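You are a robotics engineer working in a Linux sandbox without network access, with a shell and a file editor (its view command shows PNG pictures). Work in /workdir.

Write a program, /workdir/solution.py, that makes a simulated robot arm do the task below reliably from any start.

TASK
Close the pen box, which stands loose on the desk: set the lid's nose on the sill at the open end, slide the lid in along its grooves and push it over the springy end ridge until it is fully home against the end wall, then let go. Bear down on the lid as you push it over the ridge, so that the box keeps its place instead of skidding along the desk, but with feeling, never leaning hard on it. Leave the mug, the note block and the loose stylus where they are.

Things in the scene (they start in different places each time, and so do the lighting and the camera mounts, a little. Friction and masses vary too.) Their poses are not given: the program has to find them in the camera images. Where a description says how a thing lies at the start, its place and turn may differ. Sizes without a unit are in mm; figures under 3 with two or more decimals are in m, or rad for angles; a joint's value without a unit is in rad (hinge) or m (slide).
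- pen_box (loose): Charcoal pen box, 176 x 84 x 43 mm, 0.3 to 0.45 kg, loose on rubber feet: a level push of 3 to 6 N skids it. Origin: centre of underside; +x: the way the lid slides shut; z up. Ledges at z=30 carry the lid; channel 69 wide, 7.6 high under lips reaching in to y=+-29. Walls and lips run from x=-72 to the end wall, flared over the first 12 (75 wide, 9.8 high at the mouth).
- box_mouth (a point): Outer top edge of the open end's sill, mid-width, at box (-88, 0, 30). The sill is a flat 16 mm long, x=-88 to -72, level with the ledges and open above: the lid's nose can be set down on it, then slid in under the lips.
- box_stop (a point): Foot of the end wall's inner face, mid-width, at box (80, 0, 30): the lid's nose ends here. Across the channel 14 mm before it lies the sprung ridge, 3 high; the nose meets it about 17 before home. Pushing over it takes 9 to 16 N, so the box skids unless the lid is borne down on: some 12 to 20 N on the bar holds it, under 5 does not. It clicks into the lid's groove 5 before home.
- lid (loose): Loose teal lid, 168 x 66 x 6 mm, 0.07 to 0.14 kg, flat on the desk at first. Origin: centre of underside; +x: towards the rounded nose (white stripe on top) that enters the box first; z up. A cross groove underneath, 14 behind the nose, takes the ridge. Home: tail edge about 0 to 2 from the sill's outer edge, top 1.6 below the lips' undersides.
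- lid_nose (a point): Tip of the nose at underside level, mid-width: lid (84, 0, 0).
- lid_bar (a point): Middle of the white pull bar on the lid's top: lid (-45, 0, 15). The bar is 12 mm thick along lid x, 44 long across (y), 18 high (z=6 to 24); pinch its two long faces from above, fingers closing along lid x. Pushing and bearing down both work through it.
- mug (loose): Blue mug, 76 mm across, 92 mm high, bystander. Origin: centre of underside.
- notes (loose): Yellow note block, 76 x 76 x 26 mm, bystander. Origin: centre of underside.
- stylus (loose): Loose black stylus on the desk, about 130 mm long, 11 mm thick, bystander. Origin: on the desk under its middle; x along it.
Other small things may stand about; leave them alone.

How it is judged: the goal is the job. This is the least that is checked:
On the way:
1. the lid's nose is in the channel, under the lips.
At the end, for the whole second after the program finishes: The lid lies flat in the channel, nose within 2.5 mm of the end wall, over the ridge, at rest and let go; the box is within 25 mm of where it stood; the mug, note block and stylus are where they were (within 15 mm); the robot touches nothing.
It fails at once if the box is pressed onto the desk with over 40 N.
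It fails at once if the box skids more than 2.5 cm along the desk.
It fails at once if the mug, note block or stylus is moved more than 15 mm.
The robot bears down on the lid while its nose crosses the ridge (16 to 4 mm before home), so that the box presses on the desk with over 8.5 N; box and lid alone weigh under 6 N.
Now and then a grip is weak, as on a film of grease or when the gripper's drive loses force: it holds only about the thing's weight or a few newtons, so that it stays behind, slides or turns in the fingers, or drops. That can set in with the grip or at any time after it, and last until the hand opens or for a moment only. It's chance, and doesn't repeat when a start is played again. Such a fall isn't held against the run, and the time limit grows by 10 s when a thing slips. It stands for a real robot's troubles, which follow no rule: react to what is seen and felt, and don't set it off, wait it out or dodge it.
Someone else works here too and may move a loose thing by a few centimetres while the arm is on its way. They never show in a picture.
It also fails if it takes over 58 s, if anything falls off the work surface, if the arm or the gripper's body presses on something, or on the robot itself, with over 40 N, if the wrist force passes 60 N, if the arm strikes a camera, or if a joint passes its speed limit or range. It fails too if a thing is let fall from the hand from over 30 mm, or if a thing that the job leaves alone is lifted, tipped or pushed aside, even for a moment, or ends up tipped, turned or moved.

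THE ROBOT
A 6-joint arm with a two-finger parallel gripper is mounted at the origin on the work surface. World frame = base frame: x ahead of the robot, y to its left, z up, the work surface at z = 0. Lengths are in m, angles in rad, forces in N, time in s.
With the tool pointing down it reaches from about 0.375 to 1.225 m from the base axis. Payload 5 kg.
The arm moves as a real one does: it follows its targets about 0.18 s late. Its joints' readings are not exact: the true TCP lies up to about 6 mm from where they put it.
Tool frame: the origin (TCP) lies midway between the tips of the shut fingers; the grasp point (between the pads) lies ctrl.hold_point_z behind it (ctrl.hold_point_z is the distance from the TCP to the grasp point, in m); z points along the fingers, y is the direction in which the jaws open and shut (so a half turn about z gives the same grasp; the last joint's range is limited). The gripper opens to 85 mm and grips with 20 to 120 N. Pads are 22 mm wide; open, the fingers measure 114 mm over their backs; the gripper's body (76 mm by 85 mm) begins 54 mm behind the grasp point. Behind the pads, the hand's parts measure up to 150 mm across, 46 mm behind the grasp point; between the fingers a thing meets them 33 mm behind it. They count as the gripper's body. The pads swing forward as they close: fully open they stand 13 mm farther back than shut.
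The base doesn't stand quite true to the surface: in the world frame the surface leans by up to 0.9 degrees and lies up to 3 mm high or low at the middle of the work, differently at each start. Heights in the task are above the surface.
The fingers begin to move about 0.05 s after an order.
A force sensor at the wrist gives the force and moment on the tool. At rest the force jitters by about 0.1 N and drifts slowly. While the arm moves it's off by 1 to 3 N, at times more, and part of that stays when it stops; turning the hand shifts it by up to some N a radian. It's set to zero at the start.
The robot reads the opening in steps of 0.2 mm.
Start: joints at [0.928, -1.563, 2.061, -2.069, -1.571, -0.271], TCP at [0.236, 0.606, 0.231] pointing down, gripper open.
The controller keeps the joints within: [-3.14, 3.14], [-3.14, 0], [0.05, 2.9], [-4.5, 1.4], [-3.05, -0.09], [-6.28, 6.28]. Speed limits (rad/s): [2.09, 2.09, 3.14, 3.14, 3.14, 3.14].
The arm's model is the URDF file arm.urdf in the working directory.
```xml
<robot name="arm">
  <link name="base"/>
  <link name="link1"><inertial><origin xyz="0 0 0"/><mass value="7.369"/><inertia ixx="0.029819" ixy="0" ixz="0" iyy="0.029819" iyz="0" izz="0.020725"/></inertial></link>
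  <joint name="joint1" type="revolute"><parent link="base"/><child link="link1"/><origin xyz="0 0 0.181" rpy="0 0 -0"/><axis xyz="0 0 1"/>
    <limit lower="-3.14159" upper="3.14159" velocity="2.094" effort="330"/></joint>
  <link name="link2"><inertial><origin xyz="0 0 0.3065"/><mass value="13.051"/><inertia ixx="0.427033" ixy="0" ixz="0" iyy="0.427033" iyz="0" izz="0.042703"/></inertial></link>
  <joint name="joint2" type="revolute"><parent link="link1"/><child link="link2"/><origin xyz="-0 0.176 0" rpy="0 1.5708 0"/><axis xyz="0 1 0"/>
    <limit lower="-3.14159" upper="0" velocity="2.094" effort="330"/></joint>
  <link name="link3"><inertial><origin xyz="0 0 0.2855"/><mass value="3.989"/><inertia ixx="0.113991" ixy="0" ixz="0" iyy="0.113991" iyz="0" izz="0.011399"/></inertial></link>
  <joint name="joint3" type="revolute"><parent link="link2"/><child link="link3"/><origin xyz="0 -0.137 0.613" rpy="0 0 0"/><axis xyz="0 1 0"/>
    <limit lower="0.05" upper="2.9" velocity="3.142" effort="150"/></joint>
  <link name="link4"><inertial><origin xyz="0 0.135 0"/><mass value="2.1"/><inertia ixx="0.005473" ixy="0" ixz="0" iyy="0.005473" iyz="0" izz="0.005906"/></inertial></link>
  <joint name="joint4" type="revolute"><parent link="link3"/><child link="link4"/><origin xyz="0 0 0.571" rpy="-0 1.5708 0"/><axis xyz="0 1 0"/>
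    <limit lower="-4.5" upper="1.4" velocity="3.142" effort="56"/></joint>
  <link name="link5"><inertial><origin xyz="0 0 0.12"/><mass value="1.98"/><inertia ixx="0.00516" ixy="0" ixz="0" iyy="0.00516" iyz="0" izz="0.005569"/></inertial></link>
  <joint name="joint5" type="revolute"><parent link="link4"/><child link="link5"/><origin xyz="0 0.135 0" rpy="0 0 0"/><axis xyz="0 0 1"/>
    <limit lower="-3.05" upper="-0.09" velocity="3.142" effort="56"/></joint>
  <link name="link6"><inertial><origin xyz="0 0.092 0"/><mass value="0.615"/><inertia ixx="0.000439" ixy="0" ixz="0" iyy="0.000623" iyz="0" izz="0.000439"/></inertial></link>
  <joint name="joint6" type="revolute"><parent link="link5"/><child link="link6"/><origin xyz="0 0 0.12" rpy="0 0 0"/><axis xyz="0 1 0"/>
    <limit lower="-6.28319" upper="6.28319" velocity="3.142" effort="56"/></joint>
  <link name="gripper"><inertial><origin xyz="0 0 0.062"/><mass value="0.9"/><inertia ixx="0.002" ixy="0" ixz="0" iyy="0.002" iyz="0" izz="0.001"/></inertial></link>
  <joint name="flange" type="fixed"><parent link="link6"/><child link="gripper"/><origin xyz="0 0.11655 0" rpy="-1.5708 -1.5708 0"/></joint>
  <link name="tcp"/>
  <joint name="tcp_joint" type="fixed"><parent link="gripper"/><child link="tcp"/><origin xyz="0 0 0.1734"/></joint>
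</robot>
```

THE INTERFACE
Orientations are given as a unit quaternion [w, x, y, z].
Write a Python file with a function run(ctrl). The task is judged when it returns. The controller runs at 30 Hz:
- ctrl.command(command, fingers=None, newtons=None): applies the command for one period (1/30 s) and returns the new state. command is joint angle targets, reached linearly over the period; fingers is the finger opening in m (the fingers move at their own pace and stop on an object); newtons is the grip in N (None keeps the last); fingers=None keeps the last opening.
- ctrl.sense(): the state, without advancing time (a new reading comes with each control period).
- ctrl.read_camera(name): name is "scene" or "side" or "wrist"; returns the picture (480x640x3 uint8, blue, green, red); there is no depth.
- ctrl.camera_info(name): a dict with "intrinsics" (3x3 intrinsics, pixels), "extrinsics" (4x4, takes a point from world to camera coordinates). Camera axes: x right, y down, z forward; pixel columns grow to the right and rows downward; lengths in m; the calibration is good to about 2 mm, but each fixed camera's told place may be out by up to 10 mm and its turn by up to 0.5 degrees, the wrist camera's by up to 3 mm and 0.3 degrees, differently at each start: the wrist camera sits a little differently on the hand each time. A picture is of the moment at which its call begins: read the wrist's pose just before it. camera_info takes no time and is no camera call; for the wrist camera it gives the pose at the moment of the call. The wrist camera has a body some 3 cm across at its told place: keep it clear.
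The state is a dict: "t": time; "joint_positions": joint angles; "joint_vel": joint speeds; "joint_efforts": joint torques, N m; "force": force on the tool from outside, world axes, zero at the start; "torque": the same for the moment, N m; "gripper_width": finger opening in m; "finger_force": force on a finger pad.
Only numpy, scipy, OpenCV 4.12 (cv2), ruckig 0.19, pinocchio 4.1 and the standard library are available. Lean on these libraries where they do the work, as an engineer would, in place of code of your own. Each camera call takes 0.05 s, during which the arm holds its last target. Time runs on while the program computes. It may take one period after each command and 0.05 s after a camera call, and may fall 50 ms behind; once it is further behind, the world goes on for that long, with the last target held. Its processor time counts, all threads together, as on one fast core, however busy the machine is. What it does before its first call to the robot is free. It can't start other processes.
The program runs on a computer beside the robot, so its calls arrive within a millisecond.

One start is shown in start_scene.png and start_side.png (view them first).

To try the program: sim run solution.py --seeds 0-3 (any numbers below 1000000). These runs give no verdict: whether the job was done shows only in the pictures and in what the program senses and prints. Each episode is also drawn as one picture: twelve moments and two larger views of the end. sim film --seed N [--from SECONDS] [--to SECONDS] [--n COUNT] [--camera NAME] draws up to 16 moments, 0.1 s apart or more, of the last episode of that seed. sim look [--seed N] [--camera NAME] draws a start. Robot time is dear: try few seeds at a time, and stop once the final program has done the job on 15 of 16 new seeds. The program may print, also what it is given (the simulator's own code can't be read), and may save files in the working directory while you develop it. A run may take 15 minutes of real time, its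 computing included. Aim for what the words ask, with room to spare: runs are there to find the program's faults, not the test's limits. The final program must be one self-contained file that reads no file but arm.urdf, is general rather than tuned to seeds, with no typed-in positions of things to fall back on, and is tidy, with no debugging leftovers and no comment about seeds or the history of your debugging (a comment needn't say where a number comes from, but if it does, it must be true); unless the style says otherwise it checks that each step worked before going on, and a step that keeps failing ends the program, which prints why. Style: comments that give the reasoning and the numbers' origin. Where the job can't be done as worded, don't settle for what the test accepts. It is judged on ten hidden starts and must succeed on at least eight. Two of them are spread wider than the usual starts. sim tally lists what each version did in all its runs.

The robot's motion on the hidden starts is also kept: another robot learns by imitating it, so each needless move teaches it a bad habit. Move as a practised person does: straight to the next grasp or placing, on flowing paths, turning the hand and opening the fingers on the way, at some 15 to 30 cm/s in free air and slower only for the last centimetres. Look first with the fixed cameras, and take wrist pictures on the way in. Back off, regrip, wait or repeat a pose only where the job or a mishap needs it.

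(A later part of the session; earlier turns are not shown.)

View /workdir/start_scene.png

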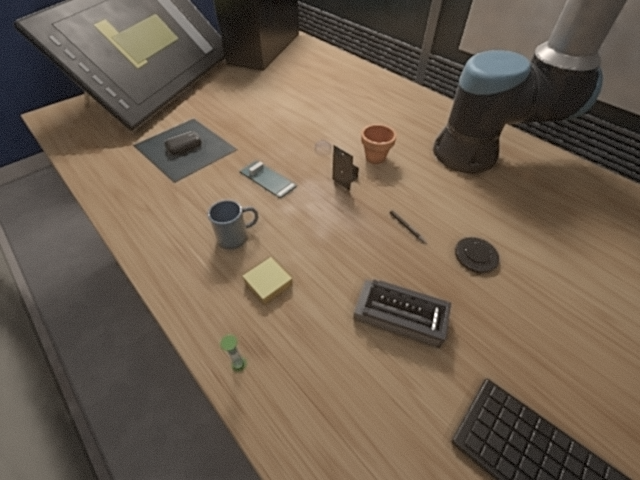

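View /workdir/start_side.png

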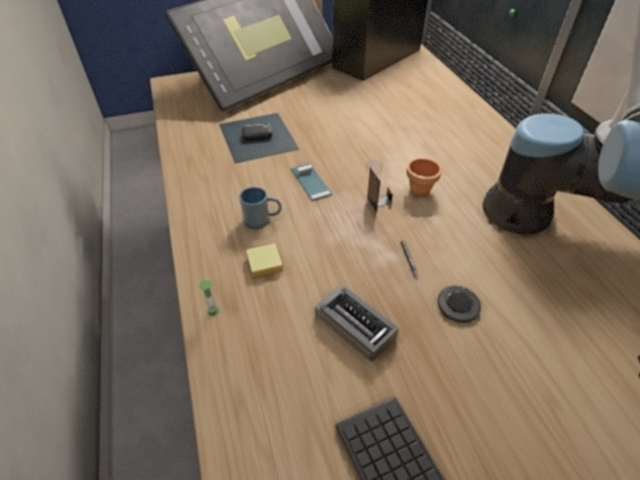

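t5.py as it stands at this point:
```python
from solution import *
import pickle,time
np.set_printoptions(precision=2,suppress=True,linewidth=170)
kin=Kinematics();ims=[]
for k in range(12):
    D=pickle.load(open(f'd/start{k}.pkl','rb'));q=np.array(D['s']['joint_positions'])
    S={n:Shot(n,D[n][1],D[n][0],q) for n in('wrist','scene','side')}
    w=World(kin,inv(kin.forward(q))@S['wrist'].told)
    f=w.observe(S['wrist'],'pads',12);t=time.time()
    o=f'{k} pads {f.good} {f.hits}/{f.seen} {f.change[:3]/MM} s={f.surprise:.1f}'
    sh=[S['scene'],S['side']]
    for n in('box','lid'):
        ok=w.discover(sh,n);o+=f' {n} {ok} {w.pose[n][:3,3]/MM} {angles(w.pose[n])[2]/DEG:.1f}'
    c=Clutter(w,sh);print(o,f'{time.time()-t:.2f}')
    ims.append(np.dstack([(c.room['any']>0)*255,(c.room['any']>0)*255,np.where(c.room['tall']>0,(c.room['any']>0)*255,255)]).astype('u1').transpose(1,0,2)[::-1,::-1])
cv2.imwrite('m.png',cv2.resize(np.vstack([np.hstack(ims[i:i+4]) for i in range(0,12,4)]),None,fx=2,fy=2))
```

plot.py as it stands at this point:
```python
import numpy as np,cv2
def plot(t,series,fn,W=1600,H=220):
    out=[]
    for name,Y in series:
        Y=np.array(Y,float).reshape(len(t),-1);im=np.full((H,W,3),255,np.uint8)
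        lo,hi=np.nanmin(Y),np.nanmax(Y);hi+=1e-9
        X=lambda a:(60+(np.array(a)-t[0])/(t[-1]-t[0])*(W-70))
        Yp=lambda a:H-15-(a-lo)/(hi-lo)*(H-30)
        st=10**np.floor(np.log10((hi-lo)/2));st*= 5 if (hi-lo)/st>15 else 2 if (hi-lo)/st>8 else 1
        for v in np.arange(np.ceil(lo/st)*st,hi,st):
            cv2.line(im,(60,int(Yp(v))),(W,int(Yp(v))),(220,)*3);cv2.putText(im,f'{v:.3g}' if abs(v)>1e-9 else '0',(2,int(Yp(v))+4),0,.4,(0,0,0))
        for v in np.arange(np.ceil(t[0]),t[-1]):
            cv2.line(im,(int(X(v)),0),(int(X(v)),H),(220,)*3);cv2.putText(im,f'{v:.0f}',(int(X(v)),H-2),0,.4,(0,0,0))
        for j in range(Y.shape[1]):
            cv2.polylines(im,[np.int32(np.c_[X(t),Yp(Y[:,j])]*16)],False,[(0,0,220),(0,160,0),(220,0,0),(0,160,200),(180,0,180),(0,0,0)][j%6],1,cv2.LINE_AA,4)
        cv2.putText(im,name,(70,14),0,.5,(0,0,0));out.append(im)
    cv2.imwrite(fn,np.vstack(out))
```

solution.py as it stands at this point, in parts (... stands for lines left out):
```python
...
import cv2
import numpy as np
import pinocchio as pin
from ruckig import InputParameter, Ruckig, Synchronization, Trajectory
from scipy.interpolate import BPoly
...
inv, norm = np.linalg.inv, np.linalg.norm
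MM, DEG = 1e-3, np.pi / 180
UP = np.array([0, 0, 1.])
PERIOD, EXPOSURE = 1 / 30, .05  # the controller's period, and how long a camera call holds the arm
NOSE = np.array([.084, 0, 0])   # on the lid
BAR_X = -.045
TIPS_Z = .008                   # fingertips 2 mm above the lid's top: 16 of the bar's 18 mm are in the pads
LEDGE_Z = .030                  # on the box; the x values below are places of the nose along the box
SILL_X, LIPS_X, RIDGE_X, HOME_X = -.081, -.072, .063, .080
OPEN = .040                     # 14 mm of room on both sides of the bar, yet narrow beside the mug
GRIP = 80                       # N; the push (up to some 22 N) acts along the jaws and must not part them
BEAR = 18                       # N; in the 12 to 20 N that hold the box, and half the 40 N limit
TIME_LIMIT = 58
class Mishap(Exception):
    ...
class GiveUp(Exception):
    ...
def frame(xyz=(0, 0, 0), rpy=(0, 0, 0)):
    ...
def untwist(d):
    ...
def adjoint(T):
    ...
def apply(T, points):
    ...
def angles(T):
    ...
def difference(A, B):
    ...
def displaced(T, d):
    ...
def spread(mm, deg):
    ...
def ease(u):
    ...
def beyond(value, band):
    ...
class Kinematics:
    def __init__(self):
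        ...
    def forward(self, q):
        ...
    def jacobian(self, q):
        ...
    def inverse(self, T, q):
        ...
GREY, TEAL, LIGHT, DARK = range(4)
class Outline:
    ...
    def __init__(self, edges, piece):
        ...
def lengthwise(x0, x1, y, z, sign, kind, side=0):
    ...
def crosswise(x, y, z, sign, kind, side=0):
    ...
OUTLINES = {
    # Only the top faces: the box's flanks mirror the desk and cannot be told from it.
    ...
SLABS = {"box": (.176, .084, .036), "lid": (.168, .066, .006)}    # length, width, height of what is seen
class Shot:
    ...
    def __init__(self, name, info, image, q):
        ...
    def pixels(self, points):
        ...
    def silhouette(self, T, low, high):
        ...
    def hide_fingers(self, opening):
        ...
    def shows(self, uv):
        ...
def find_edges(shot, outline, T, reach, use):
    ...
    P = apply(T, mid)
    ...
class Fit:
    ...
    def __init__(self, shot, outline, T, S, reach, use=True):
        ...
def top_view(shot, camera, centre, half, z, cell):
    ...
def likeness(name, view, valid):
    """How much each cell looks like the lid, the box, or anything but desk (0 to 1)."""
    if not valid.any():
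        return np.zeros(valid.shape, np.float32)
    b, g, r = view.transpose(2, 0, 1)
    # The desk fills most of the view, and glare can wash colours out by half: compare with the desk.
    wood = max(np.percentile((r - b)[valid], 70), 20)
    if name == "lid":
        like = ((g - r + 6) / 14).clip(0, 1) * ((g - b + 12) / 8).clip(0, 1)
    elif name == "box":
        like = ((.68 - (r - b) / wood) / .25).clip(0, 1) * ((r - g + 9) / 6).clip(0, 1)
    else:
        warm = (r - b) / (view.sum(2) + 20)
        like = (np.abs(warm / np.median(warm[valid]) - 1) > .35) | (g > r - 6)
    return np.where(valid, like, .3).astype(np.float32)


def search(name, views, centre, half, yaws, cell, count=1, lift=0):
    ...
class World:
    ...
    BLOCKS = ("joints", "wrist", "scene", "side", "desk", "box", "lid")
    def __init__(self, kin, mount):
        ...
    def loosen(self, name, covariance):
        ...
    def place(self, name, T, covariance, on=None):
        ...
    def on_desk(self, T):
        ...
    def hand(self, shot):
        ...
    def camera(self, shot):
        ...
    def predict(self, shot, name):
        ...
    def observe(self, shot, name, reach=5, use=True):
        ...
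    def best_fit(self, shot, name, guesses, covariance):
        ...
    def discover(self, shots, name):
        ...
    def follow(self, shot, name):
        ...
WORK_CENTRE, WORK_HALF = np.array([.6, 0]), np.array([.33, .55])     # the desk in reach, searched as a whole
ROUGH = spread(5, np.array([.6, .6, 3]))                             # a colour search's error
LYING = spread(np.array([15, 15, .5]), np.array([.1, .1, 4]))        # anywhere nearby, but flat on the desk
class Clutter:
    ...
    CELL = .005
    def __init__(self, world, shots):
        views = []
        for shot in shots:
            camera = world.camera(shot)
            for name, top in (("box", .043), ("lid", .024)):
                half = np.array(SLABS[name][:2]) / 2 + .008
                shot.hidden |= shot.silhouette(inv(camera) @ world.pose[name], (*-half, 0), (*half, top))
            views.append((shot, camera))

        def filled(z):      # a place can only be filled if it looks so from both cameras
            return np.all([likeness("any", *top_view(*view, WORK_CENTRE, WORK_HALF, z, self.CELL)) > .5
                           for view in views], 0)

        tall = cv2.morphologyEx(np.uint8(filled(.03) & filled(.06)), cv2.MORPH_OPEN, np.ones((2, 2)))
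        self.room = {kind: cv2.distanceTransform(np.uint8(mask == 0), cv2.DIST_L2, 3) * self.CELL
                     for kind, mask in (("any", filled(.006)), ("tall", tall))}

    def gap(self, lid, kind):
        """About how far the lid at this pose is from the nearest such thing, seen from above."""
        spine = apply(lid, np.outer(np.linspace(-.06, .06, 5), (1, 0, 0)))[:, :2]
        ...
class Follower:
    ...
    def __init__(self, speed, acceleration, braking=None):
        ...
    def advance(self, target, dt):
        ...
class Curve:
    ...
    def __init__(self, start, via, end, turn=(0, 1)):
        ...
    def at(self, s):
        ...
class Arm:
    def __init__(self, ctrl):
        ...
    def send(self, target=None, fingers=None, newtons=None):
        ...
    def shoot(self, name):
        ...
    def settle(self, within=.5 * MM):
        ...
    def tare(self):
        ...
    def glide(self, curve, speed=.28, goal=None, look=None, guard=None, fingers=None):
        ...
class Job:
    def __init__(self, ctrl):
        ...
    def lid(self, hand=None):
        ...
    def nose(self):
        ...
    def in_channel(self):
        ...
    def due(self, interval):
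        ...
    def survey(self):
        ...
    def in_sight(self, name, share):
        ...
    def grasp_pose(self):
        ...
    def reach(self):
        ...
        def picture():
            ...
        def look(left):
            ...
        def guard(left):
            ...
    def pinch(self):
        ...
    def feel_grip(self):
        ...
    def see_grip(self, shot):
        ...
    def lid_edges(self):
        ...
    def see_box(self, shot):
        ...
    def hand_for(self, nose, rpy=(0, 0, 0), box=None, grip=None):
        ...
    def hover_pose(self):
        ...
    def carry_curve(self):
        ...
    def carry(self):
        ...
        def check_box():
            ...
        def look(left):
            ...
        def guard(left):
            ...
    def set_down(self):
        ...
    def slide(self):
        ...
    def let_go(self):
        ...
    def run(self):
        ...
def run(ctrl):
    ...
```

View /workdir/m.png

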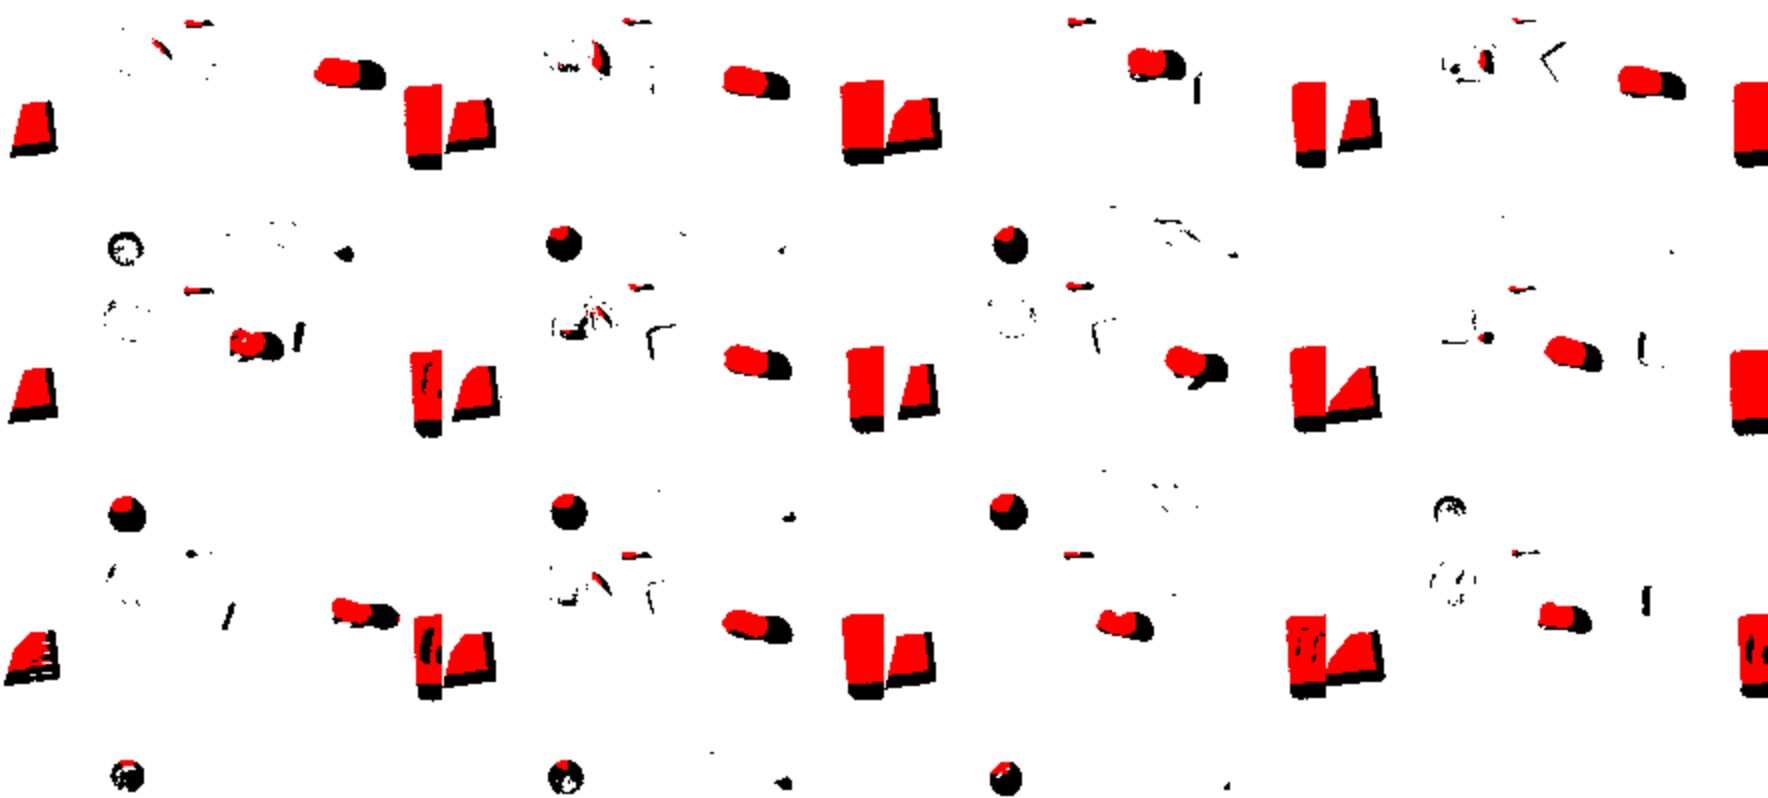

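```bash
cd /workdir; python - <<'E'
s=open('solution.py').read()
s=s.replace('''        warm = (r - b) / (view.sum(2) + 20)
        like = (np.abs(warm / np.median(warm[valid]) - 1) > .35) | (g > r - 6)
''','''        total = view.sum(2) + 20
        red = (r - g) / total
        like = (np.abs(red / np.median(red[valid]) - 1) > .45) | (total < .62 * cv2.medianBlur(np.uint8(total / 4), 61) * 4)
''')
s=s.replace('''        def filled(z):      # a place can only be filled if it looks so from both cameras
            return np.all([likeness("any", *top_view(*view, WORK_CENTRE, WORK_HALF, z, self.CELL)) > .5
                           for view in views], 0)

        tall = cv2.morphologyEx(np.uint8(filled(.03) & filled(.06)), cv2.MORPH_OPEN, np.ones((2, 2)))
''','''        def covered(*heights):
            return [likeness("any", *top_view(*view, WORK_CENTRE, WORK_HALF, z, self.CELL)) > .5
                    for view in views for z in heights]

        # A tall thing covers its place at both heights, from both cameras; the stylus is too thin for that.
        tall = cv2.morphologyEx(np.uint8(np.all(covered(.03, .07), 0)), cv2.MORPH_OPEN, np.ones((3, 3)))
''').replace('("any", filled(.006))','("any", np.any(covered(.006), 0))')
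open('solution.py','w').write(s)
E
python t5.py | tail -1; sim run dev.py --seeds 0-0
cat > an.py <<'E'
from solution import *
from plot import plot
import pickle,sys,glob,os
np.set_printoptions(precision=2,suppress=True,linewidth=170)
f=f'd/r{sys.argv[1]}.pkl' if len(sys.argv)>1 and sys.argv[1]!='-' else max(glob.glob('d/r*.pkl'),key=os.path.getmtime)
L=pickle.load(open(f,'rb'));kin=Kinematics()
for o in L['obs']: print(o['id'],f"{o['t']:.2f}",o['cam'],o['name'],o['good'],f"{o['hits']}/{o['seen']} s={o['sur']:.1f}",o['d'][:3]/MM,o['d'][3:]/DEG,'|',o['pose'][:3,3]/MM,angles(o['pose'])/DEG)
print(L['off']/DEG)
ph=dict(L['ph'][::-1]);t0=float(sys.argv[2]) if len(sys.argv)>2 else ph.get('set_down',0)
T=[k for k in L['ticks'] if k['t']>=t0];t=np.array([k['t'] for k in T]);B=T[0]['box'];G=[k for k in T if k['held']][0]['lid']
nose=lambda q,k:apply(inv(B)@kin.forward(q+k['off'])@G,NOSE)/MM
A=np.array([nose(np.array(k['joint_positions']),k) for k in T]);C=np.array([nose(k['q'],k) for k in T])
plot(t,[('x',np.c_[A[:,0],C[:,0]]),('y,z-30 act/cmd',np.c_[A[:,1],A[:,2]-30,C[:,1],C[:,2]-30].clip(-6,6)),('F',[k['force']@B[:3,:3] for k in T]),('M',[k['torque']@B[:3,:3] for k in T]),('w',np.array([k['gripper_width']/MM for k in T]).clip(0,16)),('ff',[k['finger_force'] for k in T])],'p.png')
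E
python an.py
```

View /workdir/m.png

View /workdir/p.png

```text
11 pads True 14/14 [-1.56  3.78 -0.36] s=4.0 box True [466.94 171.05  -0.61] 72.1 lid True [ 468.39 -156.75    0.04] 87.7 0.18
seed 0: ran (17.67 s, 0.11 s of it while the program computed)
  peaks (forces smoothed over 0.04 s; joint_speed as a share of its limit): {'wrist_N': 30.18, 'joint_speed': 0.4}
  printed:
    touch [-8.101e+01  5.000e-02  2.784e+01]
    end 0.08045910582368913 [ 0.07919217 -0.00126766  0.02869761] [-16.04288065   2.10681891  22.23974892]
    final [79.27 -1.26 29.05]
    902776 survey@0.0 reach@0.0 pinch@4.64 carry@5.04 set_down@6.81 slide@8.01 let_go@14.94
seed 0 drawn, picture: /workdir/pics/film_14_0.png
1 run
0 0.00 wrist pads True 14/14 s=3.6 [-1.57  3.07  1.58] [ 0.09 -0.04  0.1 ] | [-1.45 -3.12  0.62] [ 0.09 -0.02  0.1 ]
1 0.00 scene box True 57/62 s=0.3 [-2.23  1.65  6.14] [ 0.39 -0.27 -0.37] | [553.1  175.79   0.25] [ 0.02 -0.04 73.9 ]
2 0.00 side box True 55/62 s=1.5 [ -3.48  -2.77 -16.14] [0.7  0.98 0.43] | [555.05 177.08  -0.24] [ 0.02  0.07 74.16]
1 0.00 scene lid True 33/36 s=2.8 [ 1.72 -4.78  8.18] [ 4.72 -2.37 -1.12] | [ 617.04 -135.03   -0.05] [  0.13  -0.06 111.03]
2 0.00 side lid True 35/36 s=2.2 [10.51 -5.55  9.16] [ 3.29 -2.45 -0.1 ] | [ 617.09 -134.3    -0.29] [  0.17  -0.22 110.94]
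3 1.73 wrist box False 42/62 s=6.0 [-0.27 -2.12  7.04] [-2.16 -0.92  0.13] | [556.27 177.21   0.69] [ 0.26 -0.07 74.15]
3 1.73 wrist lid False 0/0 s=0.0 [0. 0. 0.] [0. 0. 0.] | [ 617.09 -134.3    -0.29] [  0.17  -0.22 110.94]
4 2.14 wrist box False 36/62 s=5.1 [-2.04  1.52  1.78] [ 1.39 -0.31 -0.88] | [556.27 177.21   0.69] [ 0.26 -0.07 74.15]
4 2.14 wrist box True 62/62 s=0.4 [-0.16 -0.31  1.63] [-0.03  0.27 -0.01] | [561.72 172.84   0.94] [ 0.3   0.03 72.89]
4 2.14 wrist lid True 8/11 s=0.8 [ 1.23  5.31 -0.27] [-0.07  0.03 -0.25] | [ 613.14 -134.62    0.26] [  0.22  -0.22 110.78]
5 2.56 wrist box True 60/60 s=5.3 [ 1.55  0.21 -0.18] [ 1.19 -0.06  0.06] | [564.61 174.63   3.14] [ 0.54 -0.17 73.18]
5 2.56 wrist lid True 23/24 s=0.9 [ 1.17 -0.97  1.25] [ 0.22 -0.1   0.13] | [ 616.53 -133.56    1.21] [  0.34  -0.45 110.92]
6 2.98 wrist box True 60/60 s=3.5 [ 1.15 -0.66 -1.25] [ 0.22 -0.28  0.01] | [565.9  174.38   3.43] [ 0.47 -0.2  73.36]
6 2.98 wrist lid True 32/36 s=14.8 [-0.07 -1.22  4.38] [-0.71  1.38  0.21] | [ 618.02 -135.42    2.3 ] [  0.13   0.09 111.26]
7 3.39 wrist lid True 32/36 s=14.0 [-0.25 -1.68  3.34] [-0.25  0.39  0.18] | [ 618.48 -136.42    1.98] [  0.05   0.22 111.46]
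8 3.81 wrist lid True 29/36 s=8.0 [-0.63 -1.34  0.61] [ 0.1  -0.03  0.02] | [ 619.19 -136.35    1.02] [ -0.05   0.18 111.57]
9 4.22 wrist lid False 15/26 s=3.7 [-0.32 -0.61 -0.15] [-0.31  0.17 -0.07] | [ 619.19 -136.35    1.02] [ -0.05   0.18 111.57]
9 4.22 wrist lid True 24/26 s=6.1 [-0.99  0.11 -2.98] [ 0.39 -0.05 -0.57] | [ 620.25 -138.76   -0.26] [  0.05  -0.1  111.42]
10 5.38 wrist lid True 21/23 s=5.5 [-0.28  0.42 -2.19] [ 0.23 -0.    0.25] | [ 44.77   0.33 -10.04] [ 0.1  -0.02  0.18]
11 5.76 wrist lid True 22/23 s=0.6 [-0.07  0.2  -0.24] [ 0.17 -0.11  0.  ] | [ 44.7    0.44 -10.17] [ 0.15 -0.08  0.19]
12 5.91 scene box True 59/62 s=6.5 [2.46 4.3  4.99] [-0.6  -0.86  0.31] | [563.53 174.96   1.63] [ 0.11 -0.1  73.7 ]
13 6.26 scene box True 58/62 s=1.6 [-0.04  2.5  -0.35] [-0.41 -0.54  0.15] | [563.34 175.34   1.68] [ 0.11 -0.11 73.74]
14 6.94 wrist lid True 23/23 s=0.5 [-0.07 -0.05 -0.16] [ 0.2  -0.08 -0.  ] | [ 44.65   0.42 -10.29] [ 0.2  -0.13  0.2 ]
14 6.94 wrist box False 1/1 s=0.1 [ 0.06  0.22 -0.05] [-0.16  0.03 -0.01] | [563.36 175.38   1.68] [ 0.11 -0.11 73.74]
15 6.94 scene box True 52/62 s=1.3 [-0.38  2.79 -3.08] [-0.29 -0.8  -0.05] | [563.38 175.49   1.73] [ 0.1  -0.12 73.75]
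16 9.01 wrist box False 1/1 s=0.2 [ 0.04  0.23 -0.03] [-0.14  0.03 -0.01] | [563.38 175.49   1.73] [ 0.1  -0.12 73.75]
16 9.01 wrist lid True 20/20 s=0.8 [ 0.02 -0.06  0.17] [ 0.08 -0.21  0.02] | [ 44.67   0.4  -10.25] [ 0.22 -0.21  0.22]
17 10.06 wrist box False 3/3 s=0.2 [ 0.03 -0.   -0.06] [ 0.24  0.05 -0.02] | [563.39 175.51   1.72] [ 0.09 -0.12 73.75]
17 10.06 wrist lid True 15/16 s=1.5 [ 0.1  -0.07  0.15] [ 0.1  -0.3   0.02] | [ 44.74   0.38 -10.23] [ 0.24 -0.34  0.24]
19 16.32 wrist box False 13/13 s=1.0 [ 0.07 -0.29 -0.79] [0.15 0.09 0.02] | [563.39 175.54   1.71] [ 0.09 -0.12 73.75]
19 16.32 wrist lid False 10/10 s=1.0 [-0.19  0.11 -1.4 ] [ 0.12  0.16 -0.04] | [563.32 170.57  30.56] [-0.01 -0.26 73.77]
[ 0.09  0.1   0.07 -0.13 -0.11 -0.44]
```

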